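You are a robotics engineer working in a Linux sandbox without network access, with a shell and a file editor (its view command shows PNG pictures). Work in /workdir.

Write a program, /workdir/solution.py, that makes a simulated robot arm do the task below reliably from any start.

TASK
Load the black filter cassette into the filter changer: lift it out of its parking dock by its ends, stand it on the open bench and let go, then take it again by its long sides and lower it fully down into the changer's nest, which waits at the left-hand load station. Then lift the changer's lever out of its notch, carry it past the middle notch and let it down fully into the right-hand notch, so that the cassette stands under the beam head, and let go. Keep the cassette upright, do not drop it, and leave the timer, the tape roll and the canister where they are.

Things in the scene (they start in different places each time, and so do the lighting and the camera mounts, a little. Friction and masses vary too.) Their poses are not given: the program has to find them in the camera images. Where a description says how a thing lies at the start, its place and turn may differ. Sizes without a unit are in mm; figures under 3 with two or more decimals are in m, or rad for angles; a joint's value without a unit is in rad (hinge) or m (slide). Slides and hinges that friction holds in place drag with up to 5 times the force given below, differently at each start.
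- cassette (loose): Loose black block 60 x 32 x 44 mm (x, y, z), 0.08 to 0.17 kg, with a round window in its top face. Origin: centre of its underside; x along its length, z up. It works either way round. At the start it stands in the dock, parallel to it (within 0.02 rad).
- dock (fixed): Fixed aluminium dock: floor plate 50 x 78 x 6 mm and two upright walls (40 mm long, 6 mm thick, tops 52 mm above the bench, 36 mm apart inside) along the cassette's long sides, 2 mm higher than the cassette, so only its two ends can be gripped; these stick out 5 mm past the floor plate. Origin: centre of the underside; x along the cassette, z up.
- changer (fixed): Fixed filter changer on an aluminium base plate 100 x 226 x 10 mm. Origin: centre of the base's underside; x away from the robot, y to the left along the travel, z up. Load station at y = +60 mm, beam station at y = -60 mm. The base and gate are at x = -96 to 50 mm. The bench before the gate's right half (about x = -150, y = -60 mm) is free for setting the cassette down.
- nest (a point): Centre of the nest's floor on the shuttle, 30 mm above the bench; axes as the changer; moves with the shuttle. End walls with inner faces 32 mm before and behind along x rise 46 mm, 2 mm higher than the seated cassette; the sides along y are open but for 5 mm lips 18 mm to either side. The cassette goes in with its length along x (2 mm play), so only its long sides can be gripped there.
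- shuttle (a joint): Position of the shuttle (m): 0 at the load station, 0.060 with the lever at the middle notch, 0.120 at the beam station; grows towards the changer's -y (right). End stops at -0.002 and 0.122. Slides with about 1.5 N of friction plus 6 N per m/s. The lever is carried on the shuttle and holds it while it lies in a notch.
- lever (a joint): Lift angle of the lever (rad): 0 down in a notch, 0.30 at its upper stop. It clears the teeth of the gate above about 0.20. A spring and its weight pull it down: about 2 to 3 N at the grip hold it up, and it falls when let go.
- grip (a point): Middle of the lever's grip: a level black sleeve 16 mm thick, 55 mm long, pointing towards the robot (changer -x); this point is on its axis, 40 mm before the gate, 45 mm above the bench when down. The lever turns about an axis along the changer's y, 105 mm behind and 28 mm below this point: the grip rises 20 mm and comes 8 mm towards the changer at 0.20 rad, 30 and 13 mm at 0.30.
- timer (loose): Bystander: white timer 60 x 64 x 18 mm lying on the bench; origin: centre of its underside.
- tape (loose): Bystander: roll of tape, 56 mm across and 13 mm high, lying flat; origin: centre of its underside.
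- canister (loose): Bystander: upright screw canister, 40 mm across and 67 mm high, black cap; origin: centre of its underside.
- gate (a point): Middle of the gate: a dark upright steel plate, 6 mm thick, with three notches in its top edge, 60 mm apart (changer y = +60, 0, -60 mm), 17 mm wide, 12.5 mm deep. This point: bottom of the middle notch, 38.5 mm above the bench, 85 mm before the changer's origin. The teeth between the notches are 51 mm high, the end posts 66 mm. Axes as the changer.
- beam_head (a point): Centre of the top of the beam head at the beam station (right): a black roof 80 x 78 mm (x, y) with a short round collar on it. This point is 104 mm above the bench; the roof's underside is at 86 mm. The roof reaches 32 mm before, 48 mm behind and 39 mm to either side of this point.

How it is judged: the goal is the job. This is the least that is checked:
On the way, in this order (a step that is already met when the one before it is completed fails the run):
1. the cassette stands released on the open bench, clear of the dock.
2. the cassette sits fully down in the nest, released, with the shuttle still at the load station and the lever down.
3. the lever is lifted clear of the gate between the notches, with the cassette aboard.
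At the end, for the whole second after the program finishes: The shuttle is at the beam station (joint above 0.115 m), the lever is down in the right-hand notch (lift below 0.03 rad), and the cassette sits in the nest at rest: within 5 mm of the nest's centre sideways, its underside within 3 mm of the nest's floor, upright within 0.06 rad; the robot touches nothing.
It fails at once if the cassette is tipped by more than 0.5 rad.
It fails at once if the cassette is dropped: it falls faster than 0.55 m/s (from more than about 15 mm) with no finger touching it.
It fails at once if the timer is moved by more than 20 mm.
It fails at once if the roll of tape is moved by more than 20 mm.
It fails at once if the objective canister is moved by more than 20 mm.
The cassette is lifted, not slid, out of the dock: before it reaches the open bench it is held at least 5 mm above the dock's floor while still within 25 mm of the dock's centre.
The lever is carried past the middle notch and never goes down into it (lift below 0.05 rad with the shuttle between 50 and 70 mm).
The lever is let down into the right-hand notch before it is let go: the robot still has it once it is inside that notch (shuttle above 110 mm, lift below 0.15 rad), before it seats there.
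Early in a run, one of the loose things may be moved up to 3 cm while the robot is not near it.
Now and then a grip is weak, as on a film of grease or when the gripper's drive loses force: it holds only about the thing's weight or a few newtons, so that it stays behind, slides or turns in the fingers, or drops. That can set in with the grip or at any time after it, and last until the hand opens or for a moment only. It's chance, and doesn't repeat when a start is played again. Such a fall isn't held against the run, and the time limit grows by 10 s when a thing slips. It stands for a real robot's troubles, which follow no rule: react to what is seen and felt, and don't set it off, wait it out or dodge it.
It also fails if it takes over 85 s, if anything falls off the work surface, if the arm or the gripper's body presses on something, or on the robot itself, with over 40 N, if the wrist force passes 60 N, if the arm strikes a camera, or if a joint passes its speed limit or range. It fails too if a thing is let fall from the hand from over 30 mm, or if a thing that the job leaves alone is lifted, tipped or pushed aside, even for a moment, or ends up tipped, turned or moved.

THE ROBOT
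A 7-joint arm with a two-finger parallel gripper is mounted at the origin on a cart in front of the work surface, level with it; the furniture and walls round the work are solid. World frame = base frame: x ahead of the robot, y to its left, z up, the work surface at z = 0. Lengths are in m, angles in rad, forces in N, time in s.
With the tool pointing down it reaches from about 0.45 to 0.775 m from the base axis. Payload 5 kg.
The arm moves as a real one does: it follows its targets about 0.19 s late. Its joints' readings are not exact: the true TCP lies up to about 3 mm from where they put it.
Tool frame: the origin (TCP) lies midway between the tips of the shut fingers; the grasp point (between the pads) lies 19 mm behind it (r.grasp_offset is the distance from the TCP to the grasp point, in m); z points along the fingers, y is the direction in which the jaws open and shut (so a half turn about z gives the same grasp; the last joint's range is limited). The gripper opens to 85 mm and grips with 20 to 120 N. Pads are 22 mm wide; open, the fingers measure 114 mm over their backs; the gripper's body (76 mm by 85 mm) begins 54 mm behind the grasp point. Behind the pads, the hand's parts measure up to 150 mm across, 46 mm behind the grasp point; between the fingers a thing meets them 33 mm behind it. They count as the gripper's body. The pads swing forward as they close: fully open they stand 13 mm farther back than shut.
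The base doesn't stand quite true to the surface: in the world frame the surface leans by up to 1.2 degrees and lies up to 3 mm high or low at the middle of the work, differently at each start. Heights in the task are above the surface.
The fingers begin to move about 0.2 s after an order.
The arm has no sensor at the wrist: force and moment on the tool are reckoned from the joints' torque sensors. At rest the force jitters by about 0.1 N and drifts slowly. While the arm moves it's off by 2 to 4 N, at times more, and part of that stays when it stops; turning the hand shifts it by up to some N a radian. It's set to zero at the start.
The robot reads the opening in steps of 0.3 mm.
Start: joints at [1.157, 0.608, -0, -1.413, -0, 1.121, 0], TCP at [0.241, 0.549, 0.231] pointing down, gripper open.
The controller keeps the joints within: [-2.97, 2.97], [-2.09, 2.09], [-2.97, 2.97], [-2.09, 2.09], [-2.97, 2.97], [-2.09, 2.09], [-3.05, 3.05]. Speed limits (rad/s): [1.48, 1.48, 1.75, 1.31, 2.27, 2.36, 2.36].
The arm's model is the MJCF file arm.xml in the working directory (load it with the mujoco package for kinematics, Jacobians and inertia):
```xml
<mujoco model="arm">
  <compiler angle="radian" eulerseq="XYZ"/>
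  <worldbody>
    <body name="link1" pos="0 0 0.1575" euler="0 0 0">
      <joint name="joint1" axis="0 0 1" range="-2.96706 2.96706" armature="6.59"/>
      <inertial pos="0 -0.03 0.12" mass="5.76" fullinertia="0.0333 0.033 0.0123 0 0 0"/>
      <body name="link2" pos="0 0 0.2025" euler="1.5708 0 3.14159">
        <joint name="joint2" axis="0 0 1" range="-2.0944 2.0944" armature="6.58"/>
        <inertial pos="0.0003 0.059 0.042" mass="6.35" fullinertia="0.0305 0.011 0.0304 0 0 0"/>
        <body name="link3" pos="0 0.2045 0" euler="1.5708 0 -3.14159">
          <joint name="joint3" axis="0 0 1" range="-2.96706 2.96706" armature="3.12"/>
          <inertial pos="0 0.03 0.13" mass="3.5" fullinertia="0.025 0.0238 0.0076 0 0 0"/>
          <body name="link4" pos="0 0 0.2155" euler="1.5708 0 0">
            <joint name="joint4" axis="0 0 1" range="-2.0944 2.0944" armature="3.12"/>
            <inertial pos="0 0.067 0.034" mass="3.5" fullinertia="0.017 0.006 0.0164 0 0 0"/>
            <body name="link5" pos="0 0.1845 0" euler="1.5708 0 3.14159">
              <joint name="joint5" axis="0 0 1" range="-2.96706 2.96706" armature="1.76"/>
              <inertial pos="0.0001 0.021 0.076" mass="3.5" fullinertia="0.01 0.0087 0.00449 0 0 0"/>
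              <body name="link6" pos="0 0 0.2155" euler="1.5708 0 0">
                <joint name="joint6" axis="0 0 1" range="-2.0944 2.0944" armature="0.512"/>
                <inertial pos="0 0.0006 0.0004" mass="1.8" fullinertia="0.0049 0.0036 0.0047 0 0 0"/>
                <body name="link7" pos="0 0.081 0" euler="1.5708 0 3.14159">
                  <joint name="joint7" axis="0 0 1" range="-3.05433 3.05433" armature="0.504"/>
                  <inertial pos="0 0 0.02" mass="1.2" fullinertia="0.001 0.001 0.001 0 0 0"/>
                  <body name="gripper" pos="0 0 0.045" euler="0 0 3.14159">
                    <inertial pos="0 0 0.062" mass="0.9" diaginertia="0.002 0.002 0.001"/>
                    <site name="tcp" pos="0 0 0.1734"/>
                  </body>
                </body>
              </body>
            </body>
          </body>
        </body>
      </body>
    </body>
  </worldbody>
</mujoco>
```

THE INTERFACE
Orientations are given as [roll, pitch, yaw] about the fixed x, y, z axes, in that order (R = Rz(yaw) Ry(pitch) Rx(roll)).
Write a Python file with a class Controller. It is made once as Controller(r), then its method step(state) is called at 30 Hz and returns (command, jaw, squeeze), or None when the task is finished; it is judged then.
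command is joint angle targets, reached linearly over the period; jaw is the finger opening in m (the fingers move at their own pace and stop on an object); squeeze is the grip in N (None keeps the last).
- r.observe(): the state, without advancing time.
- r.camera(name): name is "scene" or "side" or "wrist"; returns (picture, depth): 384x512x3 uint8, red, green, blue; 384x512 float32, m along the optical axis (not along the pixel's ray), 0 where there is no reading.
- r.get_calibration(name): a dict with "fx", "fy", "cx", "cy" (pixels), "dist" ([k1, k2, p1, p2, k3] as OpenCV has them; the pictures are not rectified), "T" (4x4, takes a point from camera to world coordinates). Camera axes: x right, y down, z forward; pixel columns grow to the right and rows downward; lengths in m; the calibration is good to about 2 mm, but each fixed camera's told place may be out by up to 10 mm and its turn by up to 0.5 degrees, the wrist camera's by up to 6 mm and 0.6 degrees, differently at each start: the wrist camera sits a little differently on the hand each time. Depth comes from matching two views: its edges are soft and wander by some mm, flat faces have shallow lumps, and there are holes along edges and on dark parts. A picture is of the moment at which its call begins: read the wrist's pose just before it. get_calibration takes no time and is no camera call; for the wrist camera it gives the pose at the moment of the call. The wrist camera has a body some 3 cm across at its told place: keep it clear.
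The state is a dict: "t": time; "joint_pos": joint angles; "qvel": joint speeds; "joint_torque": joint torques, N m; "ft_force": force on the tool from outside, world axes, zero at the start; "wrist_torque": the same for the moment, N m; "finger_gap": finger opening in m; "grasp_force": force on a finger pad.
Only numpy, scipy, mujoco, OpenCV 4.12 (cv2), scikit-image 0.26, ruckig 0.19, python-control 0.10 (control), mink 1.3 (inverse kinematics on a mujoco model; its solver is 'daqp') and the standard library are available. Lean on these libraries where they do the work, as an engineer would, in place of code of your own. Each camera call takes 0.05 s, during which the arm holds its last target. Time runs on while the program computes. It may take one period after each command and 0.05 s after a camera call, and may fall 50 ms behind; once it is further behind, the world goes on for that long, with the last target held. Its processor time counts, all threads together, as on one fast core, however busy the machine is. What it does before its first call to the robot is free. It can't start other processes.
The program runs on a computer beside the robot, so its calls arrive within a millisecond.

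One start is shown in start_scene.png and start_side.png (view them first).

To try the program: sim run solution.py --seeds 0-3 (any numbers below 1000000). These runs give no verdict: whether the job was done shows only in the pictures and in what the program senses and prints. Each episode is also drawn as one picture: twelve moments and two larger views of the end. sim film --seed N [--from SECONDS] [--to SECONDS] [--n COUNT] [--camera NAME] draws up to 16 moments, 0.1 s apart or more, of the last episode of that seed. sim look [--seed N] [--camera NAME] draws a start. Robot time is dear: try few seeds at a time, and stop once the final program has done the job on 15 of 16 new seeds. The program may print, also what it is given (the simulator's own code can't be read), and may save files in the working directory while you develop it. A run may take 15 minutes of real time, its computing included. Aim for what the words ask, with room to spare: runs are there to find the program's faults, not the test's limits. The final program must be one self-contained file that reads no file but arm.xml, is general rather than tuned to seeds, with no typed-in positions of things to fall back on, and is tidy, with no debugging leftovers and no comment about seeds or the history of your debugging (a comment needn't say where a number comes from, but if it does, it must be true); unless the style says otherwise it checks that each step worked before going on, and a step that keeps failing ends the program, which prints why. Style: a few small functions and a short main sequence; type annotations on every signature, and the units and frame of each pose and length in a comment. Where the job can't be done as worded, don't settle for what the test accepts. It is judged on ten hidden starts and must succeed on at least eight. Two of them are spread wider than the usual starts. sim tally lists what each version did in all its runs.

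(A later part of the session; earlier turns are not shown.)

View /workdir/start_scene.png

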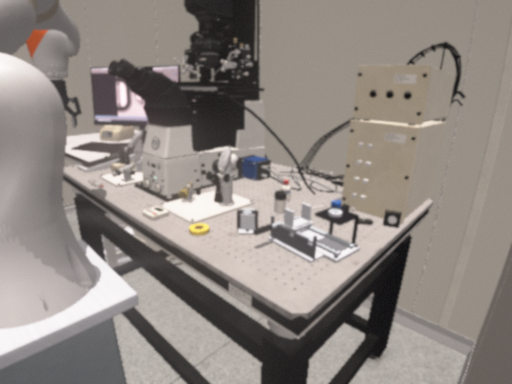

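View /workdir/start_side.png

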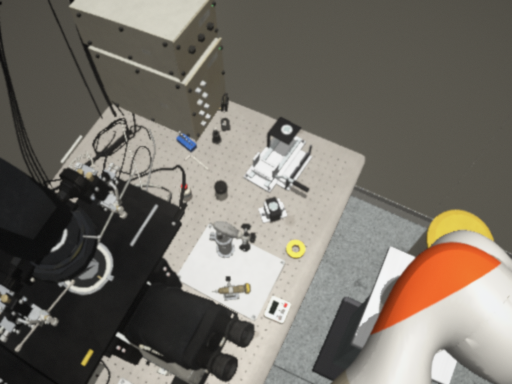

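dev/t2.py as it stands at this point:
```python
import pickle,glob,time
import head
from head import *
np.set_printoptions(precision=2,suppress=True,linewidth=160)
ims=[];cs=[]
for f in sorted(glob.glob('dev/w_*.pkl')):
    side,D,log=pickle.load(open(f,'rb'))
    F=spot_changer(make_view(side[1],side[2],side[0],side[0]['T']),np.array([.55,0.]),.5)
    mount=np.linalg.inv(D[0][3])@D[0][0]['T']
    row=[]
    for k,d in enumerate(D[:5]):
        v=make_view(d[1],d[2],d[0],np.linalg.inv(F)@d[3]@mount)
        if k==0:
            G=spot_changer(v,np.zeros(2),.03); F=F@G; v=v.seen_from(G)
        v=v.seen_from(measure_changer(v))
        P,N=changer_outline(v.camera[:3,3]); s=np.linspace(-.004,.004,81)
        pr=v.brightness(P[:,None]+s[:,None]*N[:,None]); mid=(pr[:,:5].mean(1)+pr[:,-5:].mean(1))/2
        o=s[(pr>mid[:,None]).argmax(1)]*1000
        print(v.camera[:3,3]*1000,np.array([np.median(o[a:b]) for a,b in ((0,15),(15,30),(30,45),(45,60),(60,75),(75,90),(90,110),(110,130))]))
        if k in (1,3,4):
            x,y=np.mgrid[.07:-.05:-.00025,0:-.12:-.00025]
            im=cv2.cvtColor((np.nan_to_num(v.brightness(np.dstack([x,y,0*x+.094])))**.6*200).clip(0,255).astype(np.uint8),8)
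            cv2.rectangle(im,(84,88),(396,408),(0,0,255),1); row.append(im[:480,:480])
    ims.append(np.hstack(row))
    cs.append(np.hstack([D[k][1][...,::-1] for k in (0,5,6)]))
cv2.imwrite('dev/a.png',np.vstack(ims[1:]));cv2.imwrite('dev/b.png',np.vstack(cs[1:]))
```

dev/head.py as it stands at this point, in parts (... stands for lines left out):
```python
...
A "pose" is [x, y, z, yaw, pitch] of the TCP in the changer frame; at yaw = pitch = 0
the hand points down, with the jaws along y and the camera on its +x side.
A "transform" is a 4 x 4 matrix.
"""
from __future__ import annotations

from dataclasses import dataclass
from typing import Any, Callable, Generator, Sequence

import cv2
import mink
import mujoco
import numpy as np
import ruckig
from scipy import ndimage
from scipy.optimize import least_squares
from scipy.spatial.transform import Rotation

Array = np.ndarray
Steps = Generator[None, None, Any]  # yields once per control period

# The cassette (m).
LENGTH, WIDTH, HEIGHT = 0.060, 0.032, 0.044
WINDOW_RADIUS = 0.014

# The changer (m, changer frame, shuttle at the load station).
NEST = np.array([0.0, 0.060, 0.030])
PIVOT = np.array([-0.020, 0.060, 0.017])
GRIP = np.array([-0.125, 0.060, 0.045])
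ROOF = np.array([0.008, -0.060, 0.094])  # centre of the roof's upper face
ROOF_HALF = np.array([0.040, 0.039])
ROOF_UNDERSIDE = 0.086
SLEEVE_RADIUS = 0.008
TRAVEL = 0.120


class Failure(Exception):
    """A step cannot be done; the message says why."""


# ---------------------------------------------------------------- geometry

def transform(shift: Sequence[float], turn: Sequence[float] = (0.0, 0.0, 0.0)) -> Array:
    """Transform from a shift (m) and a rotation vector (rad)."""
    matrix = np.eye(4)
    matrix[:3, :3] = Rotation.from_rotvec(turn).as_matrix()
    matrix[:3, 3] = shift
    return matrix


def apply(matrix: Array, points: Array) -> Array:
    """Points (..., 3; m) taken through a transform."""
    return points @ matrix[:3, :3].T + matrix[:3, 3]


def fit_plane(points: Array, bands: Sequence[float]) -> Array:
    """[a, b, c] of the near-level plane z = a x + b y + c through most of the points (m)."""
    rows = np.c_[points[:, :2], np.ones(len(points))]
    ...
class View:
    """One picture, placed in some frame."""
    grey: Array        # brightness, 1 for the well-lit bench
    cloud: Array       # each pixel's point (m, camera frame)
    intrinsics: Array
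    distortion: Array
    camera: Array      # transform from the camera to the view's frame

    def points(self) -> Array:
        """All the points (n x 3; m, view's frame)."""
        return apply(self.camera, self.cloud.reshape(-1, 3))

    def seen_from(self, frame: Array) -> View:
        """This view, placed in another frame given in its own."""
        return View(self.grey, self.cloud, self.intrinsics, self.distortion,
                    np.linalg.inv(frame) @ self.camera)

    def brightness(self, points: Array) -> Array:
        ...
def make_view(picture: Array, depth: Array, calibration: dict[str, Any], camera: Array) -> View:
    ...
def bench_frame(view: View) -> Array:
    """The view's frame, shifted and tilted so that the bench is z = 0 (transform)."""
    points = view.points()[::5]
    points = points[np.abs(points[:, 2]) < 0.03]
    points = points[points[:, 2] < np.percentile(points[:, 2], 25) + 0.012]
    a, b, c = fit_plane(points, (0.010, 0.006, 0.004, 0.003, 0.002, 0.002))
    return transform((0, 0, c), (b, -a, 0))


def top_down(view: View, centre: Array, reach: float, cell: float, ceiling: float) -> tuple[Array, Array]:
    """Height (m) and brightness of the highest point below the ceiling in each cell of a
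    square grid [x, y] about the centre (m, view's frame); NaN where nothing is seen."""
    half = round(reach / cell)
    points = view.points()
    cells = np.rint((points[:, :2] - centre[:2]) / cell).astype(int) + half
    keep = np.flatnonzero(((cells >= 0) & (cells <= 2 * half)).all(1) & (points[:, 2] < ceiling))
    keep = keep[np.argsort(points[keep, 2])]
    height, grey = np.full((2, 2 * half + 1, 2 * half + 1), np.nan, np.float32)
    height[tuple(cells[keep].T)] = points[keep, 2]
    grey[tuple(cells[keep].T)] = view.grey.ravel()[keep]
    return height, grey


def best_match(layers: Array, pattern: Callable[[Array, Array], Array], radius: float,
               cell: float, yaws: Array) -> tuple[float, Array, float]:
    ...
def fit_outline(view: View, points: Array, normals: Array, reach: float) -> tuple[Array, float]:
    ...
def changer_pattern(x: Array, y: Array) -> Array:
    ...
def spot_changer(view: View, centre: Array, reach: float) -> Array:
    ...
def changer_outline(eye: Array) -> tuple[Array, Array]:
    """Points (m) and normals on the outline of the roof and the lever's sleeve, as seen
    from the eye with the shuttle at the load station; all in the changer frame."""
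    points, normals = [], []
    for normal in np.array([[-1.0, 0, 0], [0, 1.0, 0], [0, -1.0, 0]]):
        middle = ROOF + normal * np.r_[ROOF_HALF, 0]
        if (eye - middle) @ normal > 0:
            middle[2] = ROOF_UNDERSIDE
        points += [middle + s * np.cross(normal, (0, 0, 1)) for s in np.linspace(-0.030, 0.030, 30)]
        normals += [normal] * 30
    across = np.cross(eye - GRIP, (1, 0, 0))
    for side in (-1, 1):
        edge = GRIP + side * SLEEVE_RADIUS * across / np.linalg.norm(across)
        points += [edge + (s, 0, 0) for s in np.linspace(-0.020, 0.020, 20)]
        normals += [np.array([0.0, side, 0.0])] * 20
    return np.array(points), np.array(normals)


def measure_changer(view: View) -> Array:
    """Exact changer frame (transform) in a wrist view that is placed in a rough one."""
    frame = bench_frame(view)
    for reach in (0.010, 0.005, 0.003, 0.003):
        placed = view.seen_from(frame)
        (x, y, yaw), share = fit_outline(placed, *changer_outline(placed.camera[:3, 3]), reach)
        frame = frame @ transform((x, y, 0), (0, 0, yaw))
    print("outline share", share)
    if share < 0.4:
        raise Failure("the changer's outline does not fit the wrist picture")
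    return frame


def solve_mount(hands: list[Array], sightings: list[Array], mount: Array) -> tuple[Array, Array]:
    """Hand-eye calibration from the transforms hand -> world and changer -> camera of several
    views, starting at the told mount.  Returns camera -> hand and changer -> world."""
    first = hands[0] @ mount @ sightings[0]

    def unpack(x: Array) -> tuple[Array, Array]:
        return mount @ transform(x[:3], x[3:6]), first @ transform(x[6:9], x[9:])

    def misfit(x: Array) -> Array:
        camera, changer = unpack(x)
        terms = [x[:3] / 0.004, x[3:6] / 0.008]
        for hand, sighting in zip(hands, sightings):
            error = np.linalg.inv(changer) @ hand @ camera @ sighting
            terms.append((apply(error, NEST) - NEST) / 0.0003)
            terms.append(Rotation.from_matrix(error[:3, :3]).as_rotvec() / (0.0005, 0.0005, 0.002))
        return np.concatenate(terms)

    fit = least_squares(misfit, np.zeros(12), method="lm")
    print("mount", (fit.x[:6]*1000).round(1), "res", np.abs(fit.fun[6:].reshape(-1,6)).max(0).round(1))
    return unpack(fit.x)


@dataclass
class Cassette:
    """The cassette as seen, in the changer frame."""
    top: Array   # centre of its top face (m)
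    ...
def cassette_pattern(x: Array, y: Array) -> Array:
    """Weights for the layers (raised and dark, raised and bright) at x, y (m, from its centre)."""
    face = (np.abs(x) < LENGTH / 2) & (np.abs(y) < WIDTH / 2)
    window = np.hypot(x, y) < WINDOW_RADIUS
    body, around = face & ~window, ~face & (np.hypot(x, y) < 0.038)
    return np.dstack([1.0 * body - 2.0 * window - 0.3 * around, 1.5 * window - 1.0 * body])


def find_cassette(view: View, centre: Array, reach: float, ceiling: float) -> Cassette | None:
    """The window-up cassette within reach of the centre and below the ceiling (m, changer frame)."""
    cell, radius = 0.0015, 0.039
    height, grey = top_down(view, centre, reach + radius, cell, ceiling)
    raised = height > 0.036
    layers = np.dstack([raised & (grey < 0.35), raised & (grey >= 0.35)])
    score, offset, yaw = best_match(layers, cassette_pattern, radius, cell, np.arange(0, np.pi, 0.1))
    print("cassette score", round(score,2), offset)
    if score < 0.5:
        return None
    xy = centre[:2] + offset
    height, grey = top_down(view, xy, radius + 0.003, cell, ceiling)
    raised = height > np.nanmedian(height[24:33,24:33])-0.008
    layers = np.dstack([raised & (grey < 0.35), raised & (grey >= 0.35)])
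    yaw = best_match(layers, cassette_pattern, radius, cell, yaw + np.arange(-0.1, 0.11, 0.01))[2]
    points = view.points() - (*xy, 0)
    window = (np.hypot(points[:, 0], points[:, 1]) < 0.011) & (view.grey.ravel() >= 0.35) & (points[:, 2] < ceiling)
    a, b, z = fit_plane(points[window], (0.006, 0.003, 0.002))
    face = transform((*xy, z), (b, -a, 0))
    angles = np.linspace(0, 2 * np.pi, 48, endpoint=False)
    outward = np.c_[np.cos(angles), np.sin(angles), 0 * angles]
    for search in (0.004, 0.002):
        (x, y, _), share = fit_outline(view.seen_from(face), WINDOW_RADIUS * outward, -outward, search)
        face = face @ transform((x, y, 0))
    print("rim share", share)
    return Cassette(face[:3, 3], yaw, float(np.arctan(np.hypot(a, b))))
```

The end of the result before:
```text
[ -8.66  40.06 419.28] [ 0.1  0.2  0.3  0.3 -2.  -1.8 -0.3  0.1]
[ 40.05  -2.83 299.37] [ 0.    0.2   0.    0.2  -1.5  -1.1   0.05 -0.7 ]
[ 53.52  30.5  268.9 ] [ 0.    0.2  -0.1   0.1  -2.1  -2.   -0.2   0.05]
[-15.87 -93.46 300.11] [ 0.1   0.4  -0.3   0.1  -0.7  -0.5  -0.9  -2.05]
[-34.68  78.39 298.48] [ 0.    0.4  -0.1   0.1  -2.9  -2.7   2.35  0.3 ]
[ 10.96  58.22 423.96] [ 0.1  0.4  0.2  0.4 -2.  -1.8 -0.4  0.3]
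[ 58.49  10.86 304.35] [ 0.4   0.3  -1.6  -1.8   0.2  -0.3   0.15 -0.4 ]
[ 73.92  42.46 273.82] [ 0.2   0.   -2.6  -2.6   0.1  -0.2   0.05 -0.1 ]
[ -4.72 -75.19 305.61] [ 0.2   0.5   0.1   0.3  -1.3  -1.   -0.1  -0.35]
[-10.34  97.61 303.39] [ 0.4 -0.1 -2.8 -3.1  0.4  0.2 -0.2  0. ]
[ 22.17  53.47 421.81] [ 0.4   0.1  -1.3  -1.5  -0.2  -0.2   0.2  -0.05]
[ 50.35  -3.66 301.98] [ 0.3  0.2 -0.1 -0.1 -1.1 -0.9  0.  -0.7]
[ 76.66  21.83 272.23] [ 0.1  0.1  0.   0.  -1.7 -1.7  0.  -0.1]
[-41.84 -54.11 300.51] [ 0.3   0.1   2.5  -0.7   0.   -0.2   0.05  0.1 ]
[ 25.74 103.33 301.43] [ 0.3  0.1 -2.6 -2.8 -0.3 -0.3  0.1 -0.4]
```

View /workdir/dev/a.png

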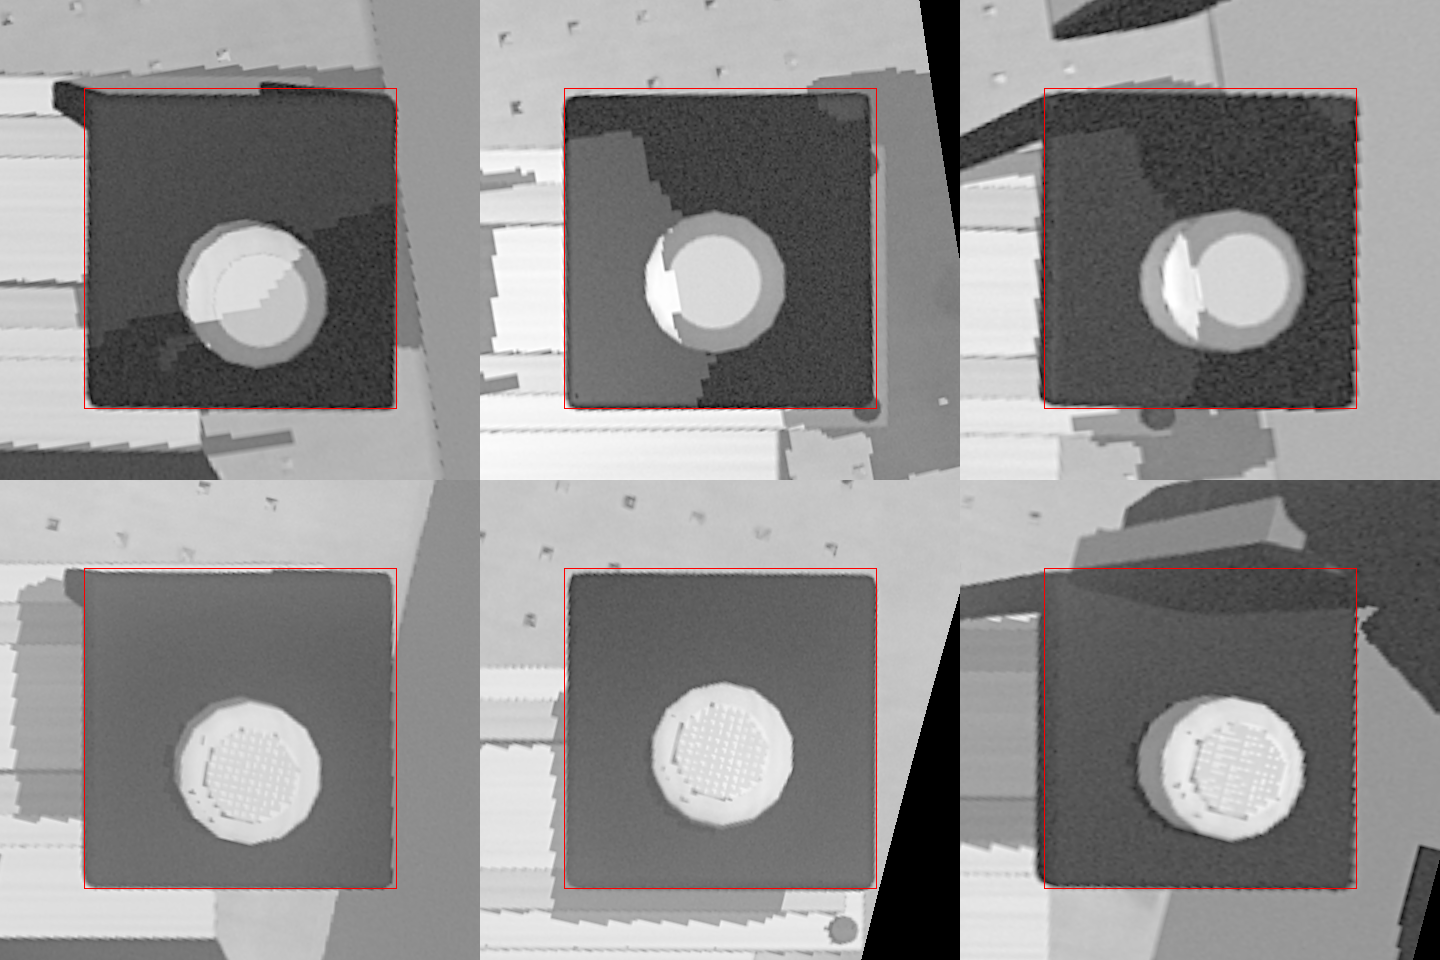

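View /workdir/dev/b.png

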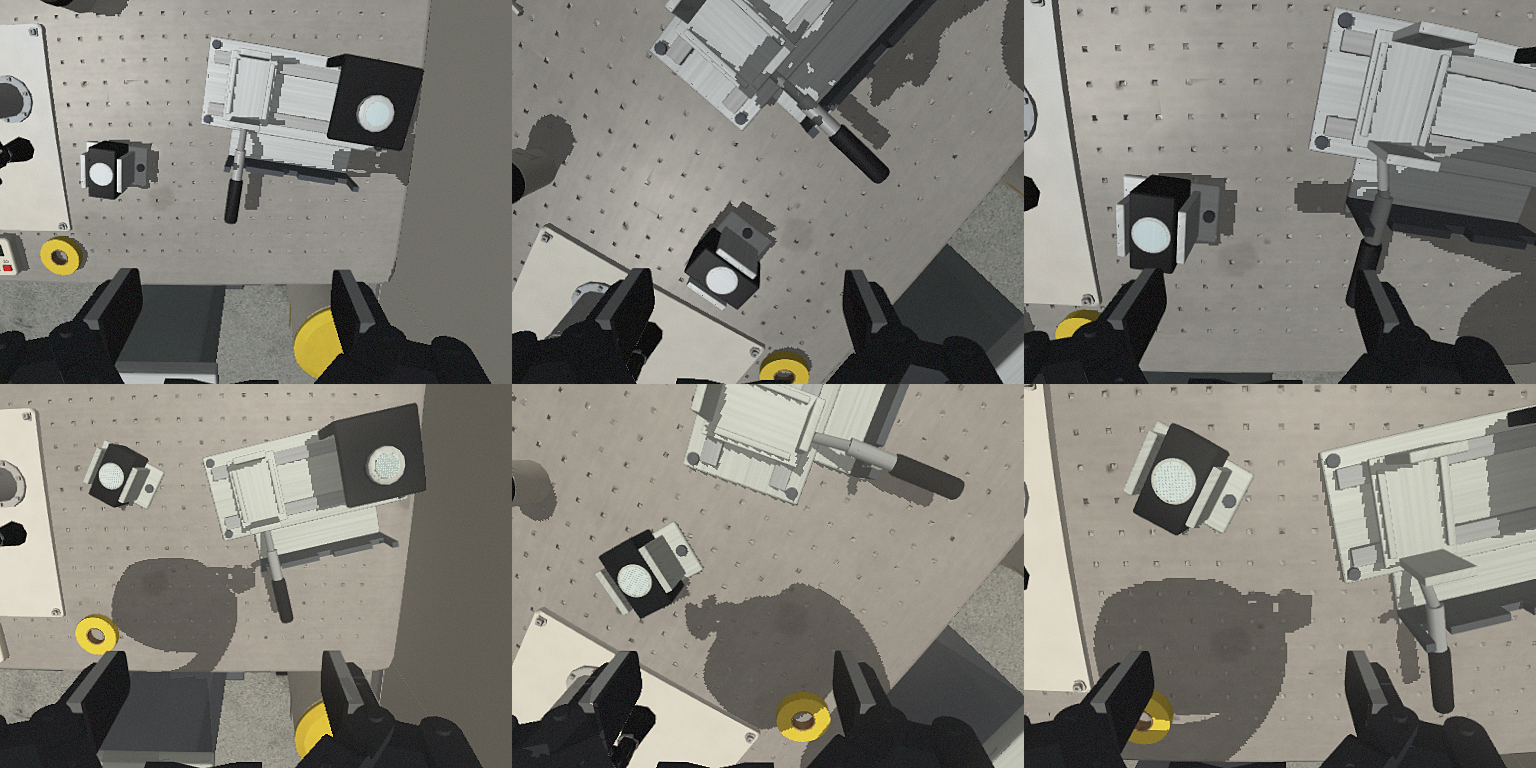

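```bash
cd /workdir; python - <<'E'
s=open('dev/head.py').read()
a=s.index('    points, normals = [], []\n    for normal');b=s.index('def measure_changer')
s=s[:a]+'''    edges = [(GRIP, np.array([0.0, side, 0.0]), SLEEVE_RADIUS, 0.020) for side in (-1, 1)]
    for normal in np.array([[-1.0, 0, 0], [1.0, 0, 0], [0, -1.0, 0], [0, 1.0, 0]]):
        axis = ROOF + normal * np.r_[ROOF_HALF - ROOF_ROUNDING, 0] - (0, 0, ROOF_ROUNDING)
        if (eye - axis) @ normal > 0:
            axis[2] = ROOF_UNDERSIDE + ROOF_ROUNDING
        edges.append((axis, normal, ROOF_ROUNDING, 0.030))
    points, normals = [], []
    for axis, normal, radius, half_length in edges:
        along = np.cross(normal, (0, 0, 1))
        grazing = np.cross(eye - axis, along)
        rim = axis + radius * grazing / np.linalg.norm(grazing)
        points += [rim + s * along for s in np.linspace(-half_length, half_length, 30)]
        normals += [normal] * 30
    return np.array(points), np.array(normals)


'''+s[b:]
s=s.replace("ROOF_UNDERSIDE = 0.086\n","ROOF_UNDERSIDE = 0.086\nROOF_ROUNDING = 0.003\n").replace("0.35),","DARK),").replace(">= 0.35)",">= DARK)").replace("WINDOW_RADIUS = 0.014\n","WINDOW_RADIUS = 0.0137\nDARK = 0.55  # brightness that parts its black body from its window\n")
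open('dev/head.py','w').write(s)
E
sed -i 's/((0,15).*(110,130))/[(i,i+30) for i in range(0,180,30)]/' dev/t2.py; sed -i '$d' dev/t1.py
python dev/t2.py | grep -v -e score -e share; python dev/t1.py
```

```text
[ -7.58  39.29 419.28] [-0.3   0.1   0.    0.15  0.   -0.1 ]
[ 40.93  -3.04 299.37] [ 0.05 -0.7   0.2   0.6   0.    0.2 ]
[ 55.04  29.62 268.9 ] [-0.15  0.    0.2   0.6   0.1   0.1 ]
[-15.71 -93.85 300.11] [-0.3 -3.4  0.   0.1  0.   0.2]
[-33.42  77.6  298.48] [ 0.55  0.2   0.    0.    0.   -0.05]
[ 12.2   57.5  423.96] [-0.15  0.   -0.1   0.1  -0.3   0.3 ]
[ 59.09  12.43 304.35] [-0.2   0.    0.3  -0.5  -0.05  0.  ]
[ 74.06  44.81 273.82] [-0.1   0.05  0.1  -0.35 -0.1  -0.1 ]
[ -4.15 -75.81 305.61] [ 0.   -0.35  0.05 -0.1  -0.1   0.15]
[-12.13  99.26 303.39] [-0.2   0.   -0.1   0.35  0.    0.2 ]
[ 22.05  54.42 421.81] [ 0.2  0.   0.   0.2 -0.1  0.1]
[ 51.4   -3.69 301.98] [-0.1  -0.5   0.2   0.1   0.1   0.15]
[ 78.08  21.19 272.23] [ 0.1 -0.1  0.3  0.4  0.1  0.2]
[-41.61 -53.93 300.51] [0.1 0.  0.1 0.1 0.2 0.3]
[ 24.54 105.05 301.43] [ 0.1  -0.3   0.3   0.95 -0.05  0.15]
changer score 0.7039835528426591
dev/w_2774.pkl [ 0.598  -0.26   -0.0123] -0.179949787908515 0.03331179299999998 0.7658330250000001
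changer score 0.8022528160200251
[ 0.004  -0.004   0.0144]
outline share 0.95
[ 0.0004  0.0022 -0.    ] 0.013912463497606537 0.08869744400000013
outline share 0.8333333333333334
[0.0011 0.0014 0.0009] 0.0074156917227854 0.08094341199999988
outline share 0.9388888888888889
[0.0012 0.0011 0.0008] 0.012268222523255212 0.08076477199999976
outline share 0.7666666666666667
[0.0037 0.0058 0.0012] 0.011508048665634738 0.09582629600000026
outline share 0.9611111111111111
[ 0.0052 -0.0021  0.0008] 0.011051843736575006 0.09304206699999984
mount [-2.3 -2.8 -0.9  2.9  7.7  2.7] res [1.4 0.8 1.1 1.  0.3 1.9]
0.06212057400000015
mount [-2.1 -2.9 -1.   2.9  6.8  5. ] res [0.2 0.1 0.8 0.5 0.4 0.9]
cassette score 0.84 [-0.09  -0.003]
rim share 0.9791666666666666
Cassette(top=array([-0.1697,  0.1673,  0.0508]), yaw=0.44999999999999996, tilt=0.025252318981811406) 0.5693861170000001
cassette score 0.87 [-0.0885 -0.003 ]
rim share 1.0
Cassette(top=array([-0.1689,  0.1678,  0.0512]), yaw=0.44999999999999996, tilt=0.010424252364899089) 0.5650901379999995
[1.3604 1.3674 1.385  1.3888 1.2549 0.8968 0.502  0.2588 0.2005 0.222  0.2379 0.2473 0.2456]
cassette score 0.78 [-0.0885 -0.0015]
rim share 0.8333333333333334
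Cassette(top=array([-0.1689,  0.1678,  0.0515]), yaw=0.39999999999999997, tilt=0.006371651510346436) 0.5582690149999996
lips 0.08026338045222031 0.039525551505464065
walls [0.0348 0.0602 0.0761] [-0.0348  0.0601  0.0761]
changer score 0.6540272715464942
dev/w_2964.pkl [ 0.602  -0.264  -0.0108] -0.10004490363615681 0.11079013300000007 0.7734502839999999
changer score 0.8073642775135312
[-0.02   -0.02    0.0087]
outline share 0.9444444444444444
[0.003  0.0007 0.    ] -0.004873129107446626 0.0938405539999998
outline share 0.9
[ 0.0034  0.002  -0.0002] -0.0006866997672350706 0.09796156700000047
outline share 0.8833333333333333
[0.0032 0.0024 0.    ] -0.0018637184876374926 0.09640376599999989
outline share 0.9222222222222223
[ 0.0053  0.0083 -0.0003] -0.0038268268635508113 0.11221601399999948
outline share 0.9722222222222222
[ 0.0091 -0.0003 -0.0002] -0.0015408347976534921 0.09872045700000065
mount [-0.1 -4.  -1.4  0.7 -3.2 -7.8] res [0.6 0.9 0.3 0.4 0.3 1.2]
0.06202518299999937
mount [-0.  -4.1 -1.4  0.7 -3.5 -6.9] res [0.6 0.7 0.2 0.3 0.3 0.9]
cassette score 0.83 [-0.0375  0.0435]
rim share 0.9791666666666666
Cassette(top=array([-0.1181,  0.2137,  0.0509]), yaw=-5.551115123125783e-17, tilt=0.035350795427792334) 0.5694454090000001
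cassette score 0.88 [-0.0375  0.045 ]
rim share 1.0
Cassette(top=array([-0.1175,  0.2146,  0.0509]), yaw=0.049999999999999906, tilt=0.024139355518718025) 0.5984992310000017
[1.3413 1.3393 1.3531 1.3261 1.1779 0.8899 0.5621 0.3718 0.3169 0.3234 0.343  0.3472 0.3482]
cassette score 0.85 [-0.0375  0.045 ]
rim share 1.0
Cassette(top=array([-0.1174,  0.2146,  0.051 ]), yaw=0.059999999999999915, tilt=0.004848826929663625) 0.5722428969999989
lips 0.08077049660332544 0.03994397892006907
walls [0.0344 0.0603 0.0758] [-0.0348  0.06    0.0758]
changer score 0.6750227719153326
dev/w_3159.pkl [ 0.5859 -0.3    -0.0034] 0.22001575519673017 0.09886549999999872 0.7850507920000016
changer score 0.8535004992707208
[0.     0.012  0.0039]
outline share 0.9777777777777777
[ 0.0027 -0.0008 -0.    ] -0.0037556673966020917 0.0827250209999999
outline share 0.9444444444444444
[ 0.0029 -0.0009  0.0006] -0.003161474485447233 0.0977232370000003
outline share 0.9
[ 0.0032 -0.0013  0.0007] -0.004223672185653527 0.09666097900000103
outline share 1.0
[ 0.0099 -0.0046  0.0008] -0.002614828330979647 0.11071863399999948
outline share 0.8055555555555556
[-0.0006 -0.0089  0.0007] -0.0072908338297936765 0.10924587099999883
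mount [ 4.4 -2.1 -0.7  3.3  0.6  4.6] res [0.9 1.  1.  0.8 0.3 1.5]
0.061060374000000195
mount [ 4.4 -2.1 -0.7  3.3  0.2  5.7] res [0.3 0.5 0.8 0.6 0.2 1.3]
cassette score 0.6 [0.1305 0.036 ]
rim share 1.0
Cassette(top=array([0.0538, 0.2057, 0.0508]), yaw=2.39, tilt=0.030459844319187707) 0.5765426000000016
cassette score 0.53 [0.1305 0.0375]
rim share 1.0
Cassette(top=array([0.0545, 0.2058, 0.0514]), yaw=2.4000000000000004, tilt=0.044814919877929404) 0.5818649369999989
[1.3002 1.2694 1.248  1.2519 1.1308 0.7916 0.382  0.1902 0.1963 0.2222 0.2273 0.2347 0.231 ]
cassette score 0.57 [0.1305 0.0375]
rim share 1.0
Cassette(top=array([0.0545, 0.2063, 0.0515]), yaw=2.39, tilt=0.01954191987619177) 0.6315559110000013
lips 0.07969832446521595 0.038962709053719354
walls [0.0354 0.0586 0.076 ] [-0.0339  0.0592  0.076 ]
```

```bash
cd /workdir; python - <<'E'
s=open('dev/head.py').read()
import re
s=re.sub(r'\n    print\(.*\)','',s)
s=s[:s.index('def find_cassette')]
s=s.replace('''    def points(self) -> Array:
        """All the points (n x 3; m, view's frame)."""
        return apply(self.camera, self.cloud.reshape(-1, 3))
''','''    @cached_property
    def points(self) -> Array:
        """All the points (n x 3; m, view's frame)."""
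        return apply(self.camera, self.cloud.reshape(-1, 3))
''').replace("view.points()","view.points").replace("from typing","from functools import cached_property\nfrom typing")
s=s.replace('''    cells = np.rint((points[:, :2] - centre[:2]) / cell).astype(int) + half
    keep = np.flatnonzero(((cells >= 0) & (cells <= 2 * half)).all(1) & (points[:, 2] < ceiling))
    keep = keep[np.argsort(points[keep, 2])]
''','''    keep = np.flatnonzero((np.abs(points[:, 0] - centre[0]) < half * cell)
                          & (np.abs(points[:, 1] - centre[1]) < half * cell) & (points[:, 2] < ceiling))
    keep = keep[np.argsort(points[keep, 2])]
    cells = np.rint((points[keep, :2] - centre[:2]) / cell).astype(int) + half
''').replace("cells[keep].T","cells.T")
s=s.replace('''    top: Array   # centre of its top face (m)''','''    base: Array  # centre of its underside (m), taken to be straight below its window''')
s=s.replace("WINDOW_RADIUS = 0.0137\n","WINDOW_RADIUS, WINDOW_HEIGHT = 0.0137, 0.045\n").replace("LENGTH, WIDTH, HEIGHT = 0.060, 0.032, 0.044","LENGTH, WIDTH = 0.060, 0.032")
s=s.replace('''TRAVEL = 0.120
''','''TRAVEL = 0.120
CARRY_LIFT = 0.255  # rad; between clearing the gate's teeth and the lever's upper stop

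# Places for the cassette's underside (m, changer frame).
FREE_BENCH = np.array([-0.160, -0.060, 0.0])
CARRY_HEIGHT = 0.090
ROOF_DETOUR = np.array([-0.100, 0.045, CARRY_HEIGHT])

# The arm.
PERIOD = 1 / 30
JOINT_SPEEDS = 0.8 * np.array([1.48, 1.48, 1.75, 1.31, 2.27, 2.36, 2.36])  # rad/s
TUCKED = np.array([0.0, -0.25, 0.0, -2.0, 0.0, 1.39, 0.0])  # rad; keeps the hand off the bench
FAST, SLOW, CREEP = 0.25, 0.06, 0.012  # m/s
OPEN = 0.085           # m
SQUEEZE = 45.0         # N
GRASP_HEIGHT = 0.011   # m; TCP above the cassette's underside, clear of the nest's lips
HOVER = 0.115          # m; TCP height that clears everything to be handled
ATTEMPTS = 4
''')
s=s.replace('''# ---------------------------------------------------------------- geometry
''','''class Mishap(Exception):
    """One attempt at a step went wrong; the message says how."""


# ---------------------------------------------------------------- geometry
''')
s+='''def find_cassette(view: View, centre: Array, reach: float, ceiling: float) -> Cassette | None:
    """The window-up cassette within reach of the centre and below the ceiling (m, changer frame)."""
    cell, radius = 0.0015, 0.039
    height, grey = top_down(view, centre, reach + radius, cell, ceiling)
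    raised = height > 0.036
    layers = np.dstack([raised & (grey < DARK), raised & (grey >= DARK)])
    score, offset, yaw = best_match(layers, cassette_pattern, radius, cell, np.arange(0, np.pi, 0.12))
    if score < 0.5:
        return None
    near = view.seen_from(transform((*(centre[:2] + offset), 0), (0, 0, yaw)))
    x, y, z = near.points.T
    window = (np.hypot(x, y) < 0.010) & (view.grey.ravel() >= DARK) & (z < ceiling)
    level = np.median(z[window])
    top = (np.abs(x) < 0.024) & (np.abs(y) < 0.012) & (np.abs(z - level) < 0.012)
    a, b, _ = fit_plane(near.points[top], (0.010, 0.004, 0.002))
    face = transform((0, 0, level), (b, -a, 0))
    angles = np.linspace(0, 2 * np.pi, 48, endpoint=False)
    outward = np.c_[np.cos(angles), np.sin(angles), 0 * angles]
    for search in (0.004, 0.002):
        move, share = fit_outline(near.seen_from(face), WINDOW_RADIUS * outward, -outward, search)
        face = face @ transform((*move[:2], 0))
    if share < 0.5:
        return None
    base = apply(view.camera @ np.linalg.inv(near.camera), face[:3, 3]) - (0, 0, WINDOW_HEIGHT)
    height, grey = top_down(view, base, radius + cell, cell, min(ceiling, level + 0.008))
    layers = np.dstack([(height > level - 0.008) & shade for shade in (grey < DARK, grey >= DARK)])
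    yaw = best_match(layers, cassette_pattern, radius, cell, yaw + np.arange(-0.12, 0.13, 0.015))[2]
    return Cassette(base, yaw, float(np.arctan(np.hypot(a, b))))


def find_lever(view: View) -> tuple[float, float] | None:
    """The shuttle's position (m) and the lever's lift (rad), from its bar just behind the gate."""
    x, y, z = view.points.T
    bar = (np.abs(x + 0.072) < 0.004) & (np.abs(y) < 0.066) & (z > 0.044) & (z < 0.076)
    if bar.sum() < 20:
        return None
    crest = bar & (z > np.percentile(z[bar], 90) - 0.002)
    rise = np.percentile(z[crest], 75) - BAR_TOP
    return float(GRIP[1] - np.median(y[crest])), float(rise / (0.072 + PIVOT[0]))


# ---------------------------------------------------------------- the arm

def hand_transform(pose: Array) -> Array:
    """Transform from the hand to the changer frame at a pose."""
    return transform(pose[:3], Rotation.from_euler("xyz", (np.pi, pose[4], pose[3])).as_rotvec())


def plan(start: Array, goal: Array, speeds: Array, accelerations: Array) -> ruckig.Trajectory:
    """Jerk-limited straight path from rest to rest."""
    request = ruckig.InputParameter(len(start))
    request.current_position, request.target_position = start, goal
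    request.max_velocity, request.max_acceleration = speeds, accelerations
    request.max_jerk = 8 * accelerations
    request.synchronization = ruckig.Synchronization.Phase
    path = ruckig.Trajectory(len(start))
    ruckig.Ruckig(len(start)).calculate(request, path)
    return path


class Arm:
    """Arm, gripper and wrist camera.  The motions are generators that set the targets."""

    def __init__(self, robot: Any) -> None:
        model = mujoco.MjModel.from_xml_path("arm.xml")
        self.kinematics = mink.Configuration(model)
        self.tcp_task = mink.FrameTask("tcp", "site", position_cost=1.0, orientation_cost=1.0)
        self.elbow_task = mink.PostureTask(model, cost=[0, 0, 0.3, 0, 0, 0, 0])
        self.elbow_task.set_target(np.zeros(7))
        self.robot = robot
        self.state = robot.observe()
        self.joints = np.array(self.state["joint_pos"])  # target (rad)
        self.jaw = OPEN                                  # target (m)
        self.pose = np.zeros(5)                          # target
        self.changer = np.eye(4)                         # changer -> world
        self.mount = np.linalg.inv(self.hand()) @ robot.get_calibration("wrist")["T"]  # camera -> hand

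    def hand(self) -> Array:
        """Measured transform from the hand to the world."""
        self.kinematics.update(np.array(self.state["joint_pos"]))
        return self.kinematics.get_transform_frame_to_world("tcp", "site").as_matrix()

    def tcp(self) -> Array:
        """Measured TCP (m, changer frame)."""
        return apply(np.linalg.inv(self.changer), self.hand()[:3, 3])

    def solve(self, pose: Array) -> Array:
        """Joint angles (rad) for a pose, near the present target."""
        self.tcp_task.set_target(mink.SE3.from_matrix(self.changer @ hand_transform(pose)))
        self.kinematics.update(self.joints)
        for _ in range(40):
            change = mink.solve_ik(self.kinematics, [self.tcp_task, self.elbow_task], 1.0, "daqp", 1e-4)
            self.kinematics.integrate_inplace(change, 1.0)
            if np.linalg.norm(self.tcp_task.compute_error(self.kinematics)) < 5e-5:
                return self.kinematics.q.copy()
        raise Failure(f"the pose {pose.round(3)} is out of reach")

    def swing(self, joints: Array) -> Steps:
        """Move straight in joint space (rad)."""
        path = plan(self.joints, joints, JOINT_SPEEDS, np.full(7, 3.0))
        for time in np.arange(PERIOD, path.duration + PERIOD, PERIOD):
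            self.joints = np.array(path.at_time(min(time, path.duration))[0])
            yield

    def place(self, pose: Array) -> Steps:
        """Aim at a pose for one period."""
        self.pose, self.joints = pose, self.solve(pose)
        yield

    def move(self, pose: Sequence[float], speed: float = FAST, limit: float = 25.0) -> Steps:
        """Move straight to a pose (speed in m/s).  Stops and returns False if the force on the
        hand changes by more than the limit (N)."""
        path = plan(self.pose, np.array(pose), np.array([speed] * 3 + [1.6, 0.5]),
                    np.array([0.8] * 3 + [5.0, 2.0]))
        unloaded, time = np.array(self.state["ft_force"]), 0.0
        while time < path.duration:
            ahead = self.solve(np.array(path.at_time(min(time + PERIOD, path.duration))[0]))
            time += PERIOD / max(1.0, np.max(np.abs(ahead - self.joints) / (JOINT_SPEEDS * PERIOD)))
            yield from self.place(np.array(path.at_time(min(time, path.duration))[0]))
            if np.linalg.norm(self.state["ft_force"] - unloaded) > limit:
                yield from self.place(np.r_[self.tcp(), self.pose[3:]])
                return False
        return True

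    def go(self, pose: Sequence[float], speed: float = FAST, limit: float = 25.0) -> Steps:
        """Like move, where nothing should be in the way."""
        if not (yield from self.move(pose, speed, limit)):
            raise Mishap(f"the hand met something at {self.tcp().round(3)}")

    def at_height(self, z: float) -> Array:
        """The present pose at another height (m)."""
        return np.r_[self.pose[:2], z, self.pose[3:]]

    def settle(self) -> Steps:
        """Wait until the arm has caught up with its target."""
        for _ in range(20):
            if np.abs(self.state["joint_pos"] - self.joints).max() < 0.0012:
                return
            yield

    def set_jaw(self, opening: float) -> Steps:
        """Order an opening (m) and wait until the fingers stand still."""
        self.jaw, gaps = opening, []
        while len(gaps) < 11 or (np.ptp(gaps[-4:]) > 0.0005 and len(gaps) < 60):
            yield
            gaps.append(self.state["finger_gap"])

    def holds(self, width: float) -> bool:
        """Whether the fingers have stopped on something of this width (m)."""
        return abs(self.state["finger_gap"] - width) < 0.003

    def look(self) -> Steps:
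        """Come to rest and return a wrist view in the changer frame."""
        yield from self.settle()
        self.state = self.robot.observe()
        camera = np.linalg.inv(self.changer) @ self.hand() @ self.mount
        return make_view(*self.robot.camera("wrist"), self.robot.get_calibration("wrist"), camera)


# ---------------------------------------------------------------- finding things

OVERVIEWS = np.array([[-0.05, 0.10, 0.32, 0, 0], [-0.13, 0.10, 0.28, 0, 0],
                      [0.00, 0.14, 0.28, 0, 0], [-0.10, -0.04, 0.28, 0, 0]])  # poses


def reach_changer(arm: Arm) -> Steps:
    """Spot the changer with the side camera, swing to it tucked in, and return a view from above."""
    calibration = arm.robot.get_calibration("side")
    side = make_view(*arm.robot.camera("side"), calibration, calibration["T"])
    spotted = spot_changer(side, np.array([0.55, 0.0]), 0.5)
    arm.changer = transform((*spotted[:2, 3], 0), (0, 0, np.arctan2(spotted[1, 0], spotted[0, 0])))
    x, y, _ = apply(arm.changer, OVERVIEWS[0, :3])
    for bearing in (arm.joints[0], np.arctan2(y, x)):
        yield from arm.swing(np.r_[bearing, TUCKED[1:]])
    arm.pose = OVERVIEWS[0]
    yield from arm.swing(arm.solve(arm.pose))
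    view = yield from arm.look()
    correction = spot_changer(view, np.zeros(2), 0.05)
    arm.changer = arm.changer @ correction
    arm.pose = np.r_[apply(np.linalg.inv(correction), arm.pose[:3]),
                     -np.arctan2(correction[1, 0], correction[0, 0]), 0]
    return view.seen_from(correction)


def calibrate(arm: Arm) -> Steps:
    """Measure the changer's frame and the camera's mount from views at several turns of the hand."""
    hands, sightings = [], []
    for yaw, x, y in ((-1.0, -0.035, 0.0), (0.0, -0.035, -0.01), (1.0, -0.040, -0.045), (0.0, -0.030, 0.04)):
        yield from arm.go((x, y, 0.18, yaw, 0), limit=40.0)
        view = yield from arm.look()
        hands.append(arm.hand())
        sightings.append(np.linalg.inv(view.camera) @ measure_changer(view))
    arm.mount, arm.changer = solve_mount(hands, sightings, arm.mount)
    yield from arm.swing(arm.solve(arm.pose))


def search_cassette(arm: Arm) -> Steps:
    """Look for the cassette from high above and return it."""
    yield from arm.go(arm.at_height(max(arm.pose[2], 0.18)))
    for pose in OVERVIEWS:
        yield from arm.go(pose, limit=40.0)
        cassette = find_cassette((yield from arm.look()), pose, 0.22, 0.092)
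        if cassette:
            return cassette
    raise Failure("no upright cassette is in sight")


def grasp_yaw(arm: Arm, cassette: Cassette, span: float, overview: View) -> float:
    """Yaw (rad) that puts the jaws across the span (m), with the camera clear of tall things."""
    tall = overview.points[(overview.points[:, 2] > 0.11) & (overview.points[:, 2] < 0.25), :2]
    x, y, _ = apply(np.linalg.inv(arm.changer), np.zeros(3))
    straight = np.arctan2(cassette.base[1] - y, cassette.base[0] - x)  # last joint at mid-range

    def cost(yaw: float) -> float:
        camera = cassette.base[:2] + arm.mount[0, 3] * np.array([np.cos(yaw), np.sin(yaw)])
        return abs(yaw - arm.pose[3]) + 10 * (np.sum(np.hypot(*(tall - camera).T) < 0.045) > 20)

    yaws = cassette.yaw + np.pi * np.arange(-2, 2) + (np.pi / 2 if span == LENGTH else 0)
    return float(min(yaws[np.abs(yaws - straight) < 2.8], key=cost))


def inspect(arm: Arm) -> Steps:
    """The cassette in or below the hand, or None."""
    view = yield from arm.look()
    return find_cassette(view, arm.pose, 0.04, arm.pose[2] + 0.045)


# ---------------------------------------------------------------- moving the cassette

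def pick(arm: Arm, cassette: Cassette, span: float, overview: View) -> Steps:
    """Take the cassette across its span (m), its length or its width."""
    arm.jaw = span + 0.020
    above = np.r_[cassette.base[:2], HOVER, grasp_yaw(arm, cassette, span, overview), 0]
    if np.abs(above - arm.pose).max() > 0.01:
        yield from arm.go(np.r_[above[:2], max(arm.pose[2], HOVER), above[3:]], limit=40.0)
        yield from arm.go(above)
        cassette = yield from inspect(arm)
        if cassette is None:
            raise Mishap("the cassette is not where it was seen")
    yaw = grasp_yaw(arm, cassette, span, overview)
    yield from arm.go((*cassette.base[:2], cassette.base[2] + 0.060, yaw, 0))
    yield from arm.go(arm.at_height(cassette.base[2] + GRASP_HEIGHT), SLOW, 15.0)
    yield from arm.settle()
    yield from arm.set_jaw(0.0)
    if not arm.holds(span):
        raise Mishap(f"the fingers closed to {arm.state['finger_gap']:.3f} m")


def check_grip(arm: Arm, span: float) -> Steps:
    """Return the held cassette's underside relative to the TCP (m, changer axes) and its tilt (rad)."""
    cassette = yield from inspect(arm)
    if cassette is None or not arm.holds(span):
        raise Mishap("the cassette slipped out of the fingers")
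    return cassette.base - arm.tcp(), cassette.tilt


def lower(arm: Arm, goal: Array, offset: Array) -> Steps:
    """Lower the held cassette, at an offset from the TCP, until it stands at the goal (m)."""
    tcp = goal - offset
    yield from arm.go(np.r_[tcp[:2], arm.pose[2:]])
    if (yield from arm.move(arm.at_height(min(arm.pose[2], tcp[2] + 0.008)), SLOW, 10.0)):
        yield from arm.settle()
        yield from arm.move(arm.at_height(tcp[2] - 0.003), CREEP, 6.0)
    yield from arm.settle()


def carry(arm: Arm, span: float, goal: Array, yaw: float) -> Steps:
    """Lift the gripped cassette and stand it at the goal (m) with the hand at a yaw (rad)."""
    origin = arm.pose[:3] - (0, 0, GRASP_HEIGHT)
    yield from arm.go(arm.at_height(CARRY_HEIGHT + GRASP_HEIGHT), 0.12)
    offset, tilt = yield from check_grip(arm, span)
    if abs(offset[2] + GRASP_HEIGHT) > 0.003 or tilt > 0.08:
        yield from lower(arm, origin, offset)
        raise Mishap("the cassette slid in the fingers")
    yield from arm.go((*ROOF_DETOUR[:2], arm.pose[2], (arm.pose[3] + yaw) / 2, 0))
    yield from arm.go((*goal[:2], arm.pose[2], yaw, 0))
    offset, tilt = yield from check_grip(arm, span)
    yield from lower(arm, goal, offset)


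def let_go(arm: Arm, opening: float) -> Steps:
    """Open to this width (m) and rise clear."""
    yield from arm.set_jaw(opening)
    yield from arm.move(np.r_[arm.pose[:2], max(arm.pose[2], HOVER), arm.pose[3], 0])


def transfer(arm: Arm, cassette: Cassette, span: float, goal: Array, tolerance: float, overview: View) -> Steps:
    """Bring the cassette, held across its span, to stand released within the tolerance of the
    goal (all m), lengthwise along x.  Returns it as it is then seen."""
    for _ in range(ATTEMPTS):
        try:
            yield from pick(arm, cassette, span, overview)
            yaw = np.copysign(np.pi / 2, arm.pose[3]) if span == LENGTH else 0.0
            yield from carry(arm, span, goal, yaw)
        except Mishap as mishap:
            print(f"{arm.state['t']:.1f} s: {mishap}")
        yield from let_go(arm, span + 0.016)
        cassette = (yield from inspect(arm)) or (yield from search_cassette(arm))
        error = cassette.base - goal
        if np.hypot(*error[:2]) < tolerance and abs(error[2]) < 0.0025 and cassette.tilt < 0.06:
            return cassette
        print(f"{arm.state['t']:.1f} s: the cassette is {error.round(3)} m from its goal")
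    raise Failure(f"the cassette did not reach {goal} in {ATTEMPTS} attempts")


# ---------------------------------------------------------------- working the lever

def lever_pose(arm: Arm, shuttle: float, lift: float) -> Array:
    """Pose that holds the grip, turning with it, at a shuttle position (m) and a lift (rad)."""
    arm_to_tcp = GRIP - PIVOT - (0, 0, arm.robot.grasp_offset)
    return np.r_[apply(transform(PIVOT - (0, shuttle, 0), (0, lift, 0)), arm_to_tcp), 0, lift]


def see_lever(arm: Arm) -> Steps:
    """Return the shuttle's position (m) and the lever's lift (rad)."""
    lever = find_lever((yield from arm.look()))
    if lever is None:
        raise Mishap("the lever is not in sight")
    return lever


def check_lever(arm: Arm) -> Steps:
    """Make sure that the lever is still held up."""
    _, lift = yield from see_lever(arm)
    if lift < 0.21 or not arm.holds(2 * SLEEVE_RADIUS):
        raise Mishap(f"the lever slipped, to a lift of {lift:.2f}")


def carry_lever(arm: Arm, shuttle: float, lift: float) -> Steps:
    """Take the lever where it lies (m, rad) and let it down into the right-hand notch."""
    grasp = lever_pose(arm, shuttle, lift)
    arm.jaw = 0.045
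    yield from arm.go(np.r_[grasp[:2], HOVER, grasp[3:]])
    yield from arm.go(grasp, 0.12, 15.0)
    yield from arm.settle()
    yield from arm.set_jaw(0.0)
    if not arm.holds(2 * SLEEVE_RADIUS):
        raise Mishap(f"the fingers closed to {arm.state['finger_gap']:.3f} m")
    for angle in ((lift + CARRY_LIFT) / 2, CARRY_LIFT):
        yield from arm.go(lever_pose(arm, shuttle, angle), SLOW)
    yield from check_lever(arm)
    for stop in (0.040, TRAVEL):
        if stop > shuttle:
            yield from arm.go(lever_pose(arm, stop, CARRY_LIFT), SLOW)
            yield from check_lever(arm)
    for angle in (CARRY_LIFT / 2, 0.01):
        yield from arm.go(lever_pose(arm, TRAVEL, angle), SLOW / 2, 20.0)
    yield from arm.settle()


def shift(arm: Arm) -> Steps:
    """Bring the shuttle to the beam station and leave the lever down in its notch."""
    shuttle, lift = 0.0, 0.0
    for _ in range(ATTEMPTS):
        try:
            yield from carry_lever(arm, shuttle, lift)
        except Mishap as mishap:
            print(f"{arm.state['t']:.1f} s: {mishap}")
        yield from let_go(arm, 0.045)
        shuttle, lift = yield from see_lever(arm)
        if shuttle > TRAVEL - 0.005 and lift < 0.06:
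            return
        print(f"{arm.state['t']:.1f} s: the shuttle is at {shuttle:.3f} m, the lever at {lift:.2f} rad")
    raise Failure(f"the lever did not reach the right-hand notch in {ATTEMPTS} attempts")


# ---------------------------------------------------------------- the job

def job(arm: Arm) -> Steps:
    """The whole task."""
    overview = yield from reach_changer(arm)
    cassette = find_cassette(overview, OVERVIEWS[0], 0.22, 0.092)
    yield from calibrate(arm)
    cassette = cassette or (yield from search_cassette(arm))
    cassette = yield from transfer(arm, cassette, LENGTH, FREE_BENCH, 0.020, overview)
    yield from transfer(arm, cassette, WIDTH, NEST, 0.004, overview)
    yield from shift(arm)
    print(f"{arm.state['t']:.1f} s: done")


class Controller:
    """Runs the job, one control period per step."""

    def __init__(self, r: Any) -> None:
        self.arm = Arm(r)
        self.steps = job(self.arm)

    def step(self, state: dict[str, Any]) -> tuple[Array, float, float] | None:
        self.arm.state = state
        try:
            next(self.steps)
        except StopIteration:
            return None
        except (Failure, Mishap) as reason:
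            print(f"{state['t']:.1f} s: giving up: {reason}")
            return None
        return self.arm.joints, self.arm.jaw, SQUEEZE
'''
s=s.replace("SLEEVE_RADIUS = 0.008\n","SLEEVE_RADIUS = 0.008\nBAR_TOP = 0.0512  # upper side of the lever's bar when it is down\n")
open('solution.py','w').write(s)
E
cat > dev/wrap.py <<'E'

import pickle as _pk
np.set_printoptions(precision=4,suppress=True,linewidth=200)
_L={'log':[],'views':[]}; _A=[None]
def _spy(name):
    f=globals()[name]
    def g(*a,**k):
        r=f(*a,**k); arm=_A[0]
        if name=='solve_mount':
            print('  mount',(r[0][:3,3]-a[2][:3,3])*1000,'changer',r[1][:3,3],'res',[((apply(np.linalg.inv(r[1])@h@r[0]@s,NEST)-NEST)*1000).round(1) for h,s in zip(a[0],a[1])])
        else: print(f"  {arm.state['t']:.1f} {name} {r} tcp {arm.tcp()} gap {arm.state['finger_gap']:.4f} gf {arm.state['grasp_force']:.0f}")
        return r
    globals()[name]=g
for _n in ('find_cassette','find_lever','solve_mount'): _spy(_n)
_mv=make_view
def make_view(p,d,c,cam):
    _L['views'].append((_A[0].state['t'],p,d,c,cam)); return _mv(p,d,c,cam)
_C=Controller
class Controller(_C):
    def step(s,st):
        _A[0]=s.arm
        r=_C.step(s,st); a=s.arm
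        _L['log'].append((st,a.pose.copy(),a.tcp(),a.jaw))
        if r is None or (st['t']>84 and 'x' not in _L):
            _L['x']=1; k=int(_L['views'][0][3]['T'][0,3]*1e5); print('  key',k); _pk.dump(_L,open(f'dev/r_{k}.pkl','wb'))
        return r
E
cat > dev/go.sh <<'E'
cd /workdir; cat solution.py dev/wrap.py > dev/run.py; sim run dev/run.py --seeds $1
E
bash dev/go.sh 0
```

```text
seed 0: ran (49.87 s, 1.83 s of it while the program computed)
  peaks (forces smoothed over 0.04 s; joint_speed as a share of its limit): {'wrist_N': 56.63, 'joint_speed': 0.8}
  printed:
      5.0 find_cassette Cassette(base=array([-0.1637,  0.1705,  0.0062]), yaw=0.345, tilt=0.012224071335880996) tcp [-0.0533  0.1065  0.3167] gap 0.0849 gf 0
      mount [ 3.0506 -1.8208 -0.0006] changer [ 0.6061 -0.2641  0.0026] res [array([-0.,  0., -0.]), array([-0.1,  0. ,  0. ]), array([-0., -0., -0.]), array([ 0.1, -0.1,  0. ])]
      14.6 find_cassette Cassette(base=array([-0.1696,  0.1678,  0.0065]), yaw=0.40499999999999997, tilt=0.006456696234530227) tcp [-0.1637  0.1705  0.1154] gap 0.0800 gf 0
      18.3 find_cassette Cassette(base=array([-0.1697,  0.1677,  0.0894]), yaw=0.39, tilt=0.0017142942731282183) tcp [-0.1696  0.1678  0.1006] gap 0.0593 gf 49
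      20.6 find_cassette Cassette(base=array([-0.16  , -0.0596,  0.0897]), yaw=3.18, tilt=0.003008426560888062) tcp [-0.1598 -0.0596  0.101 ] gap 0.0593 gf 48
      25.2 find_cassette Cassette(base=array([-0.1602, -0.06  ,  0.0002]), yaw=0.0, tilt=0.008190935230390745) tcp [-0.1598 -0.06    0.1145] gap 0.0759 gf 0
      27.2 find_cassette Cassette(base=array([-0.1599, -0.0599,  0.0002]), yaw=-0.015, tilt=0.004786356220693017) tcp [-0.1602 -0.06    0.115 ] gap 0.0521 gf 0
      31.0 find_cassette Cassette(base=array([-0.1594, -0.06  ,  0.0898]), yaw=3.075, tilt=0.005646656855535954) tcp [-0.1599 -0.06    0.1005] gap 0.0317 gf 15
      33.3 find_cassette Cassette(base=array([0.0002, 0.0599, 0.0901]), yaw=3.1350000000000002, tilt=0.004893872596233021) tcp [-0.0003  0.06    0.1009] gap 0.0317 gf 15
      37.5 find_cassette Cassette(base=array([-0.0004,  0.0598,  0.0307]), yaw=3.1350000000000002, tilt=0.007177567825106289) tcp [-0.0004  0.0601  0.1145] gap 0.0480 gf 0
      42.1 find_lever (2.26749947873639e-06, 0.28798301473655663) tcp [-0.1194  0.06    0.0523] gap 0.0145 gf 48
      43.2 find_lever (0.03878073210718415, 0.2894428162239781) tcp [-0.1194  0.0209  0.0524] gap 0.0145 gf 48
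      45.0 find_lever (0.11897147431028397, 0.2892596043873313) tcp [-0.1194 -0.059   0.0524] gap 0.0145 gf 48
      48.4 find_lever (0.11946497808587377, -0.0016785351178784436) tcp [-0.1249 -0.06    0.1144] gap 0.0449 gf 0
    48.4 s: done
      key 27749
seed 0 drawn, picture: /workdir/pics/film_8_0.png
1 run
```

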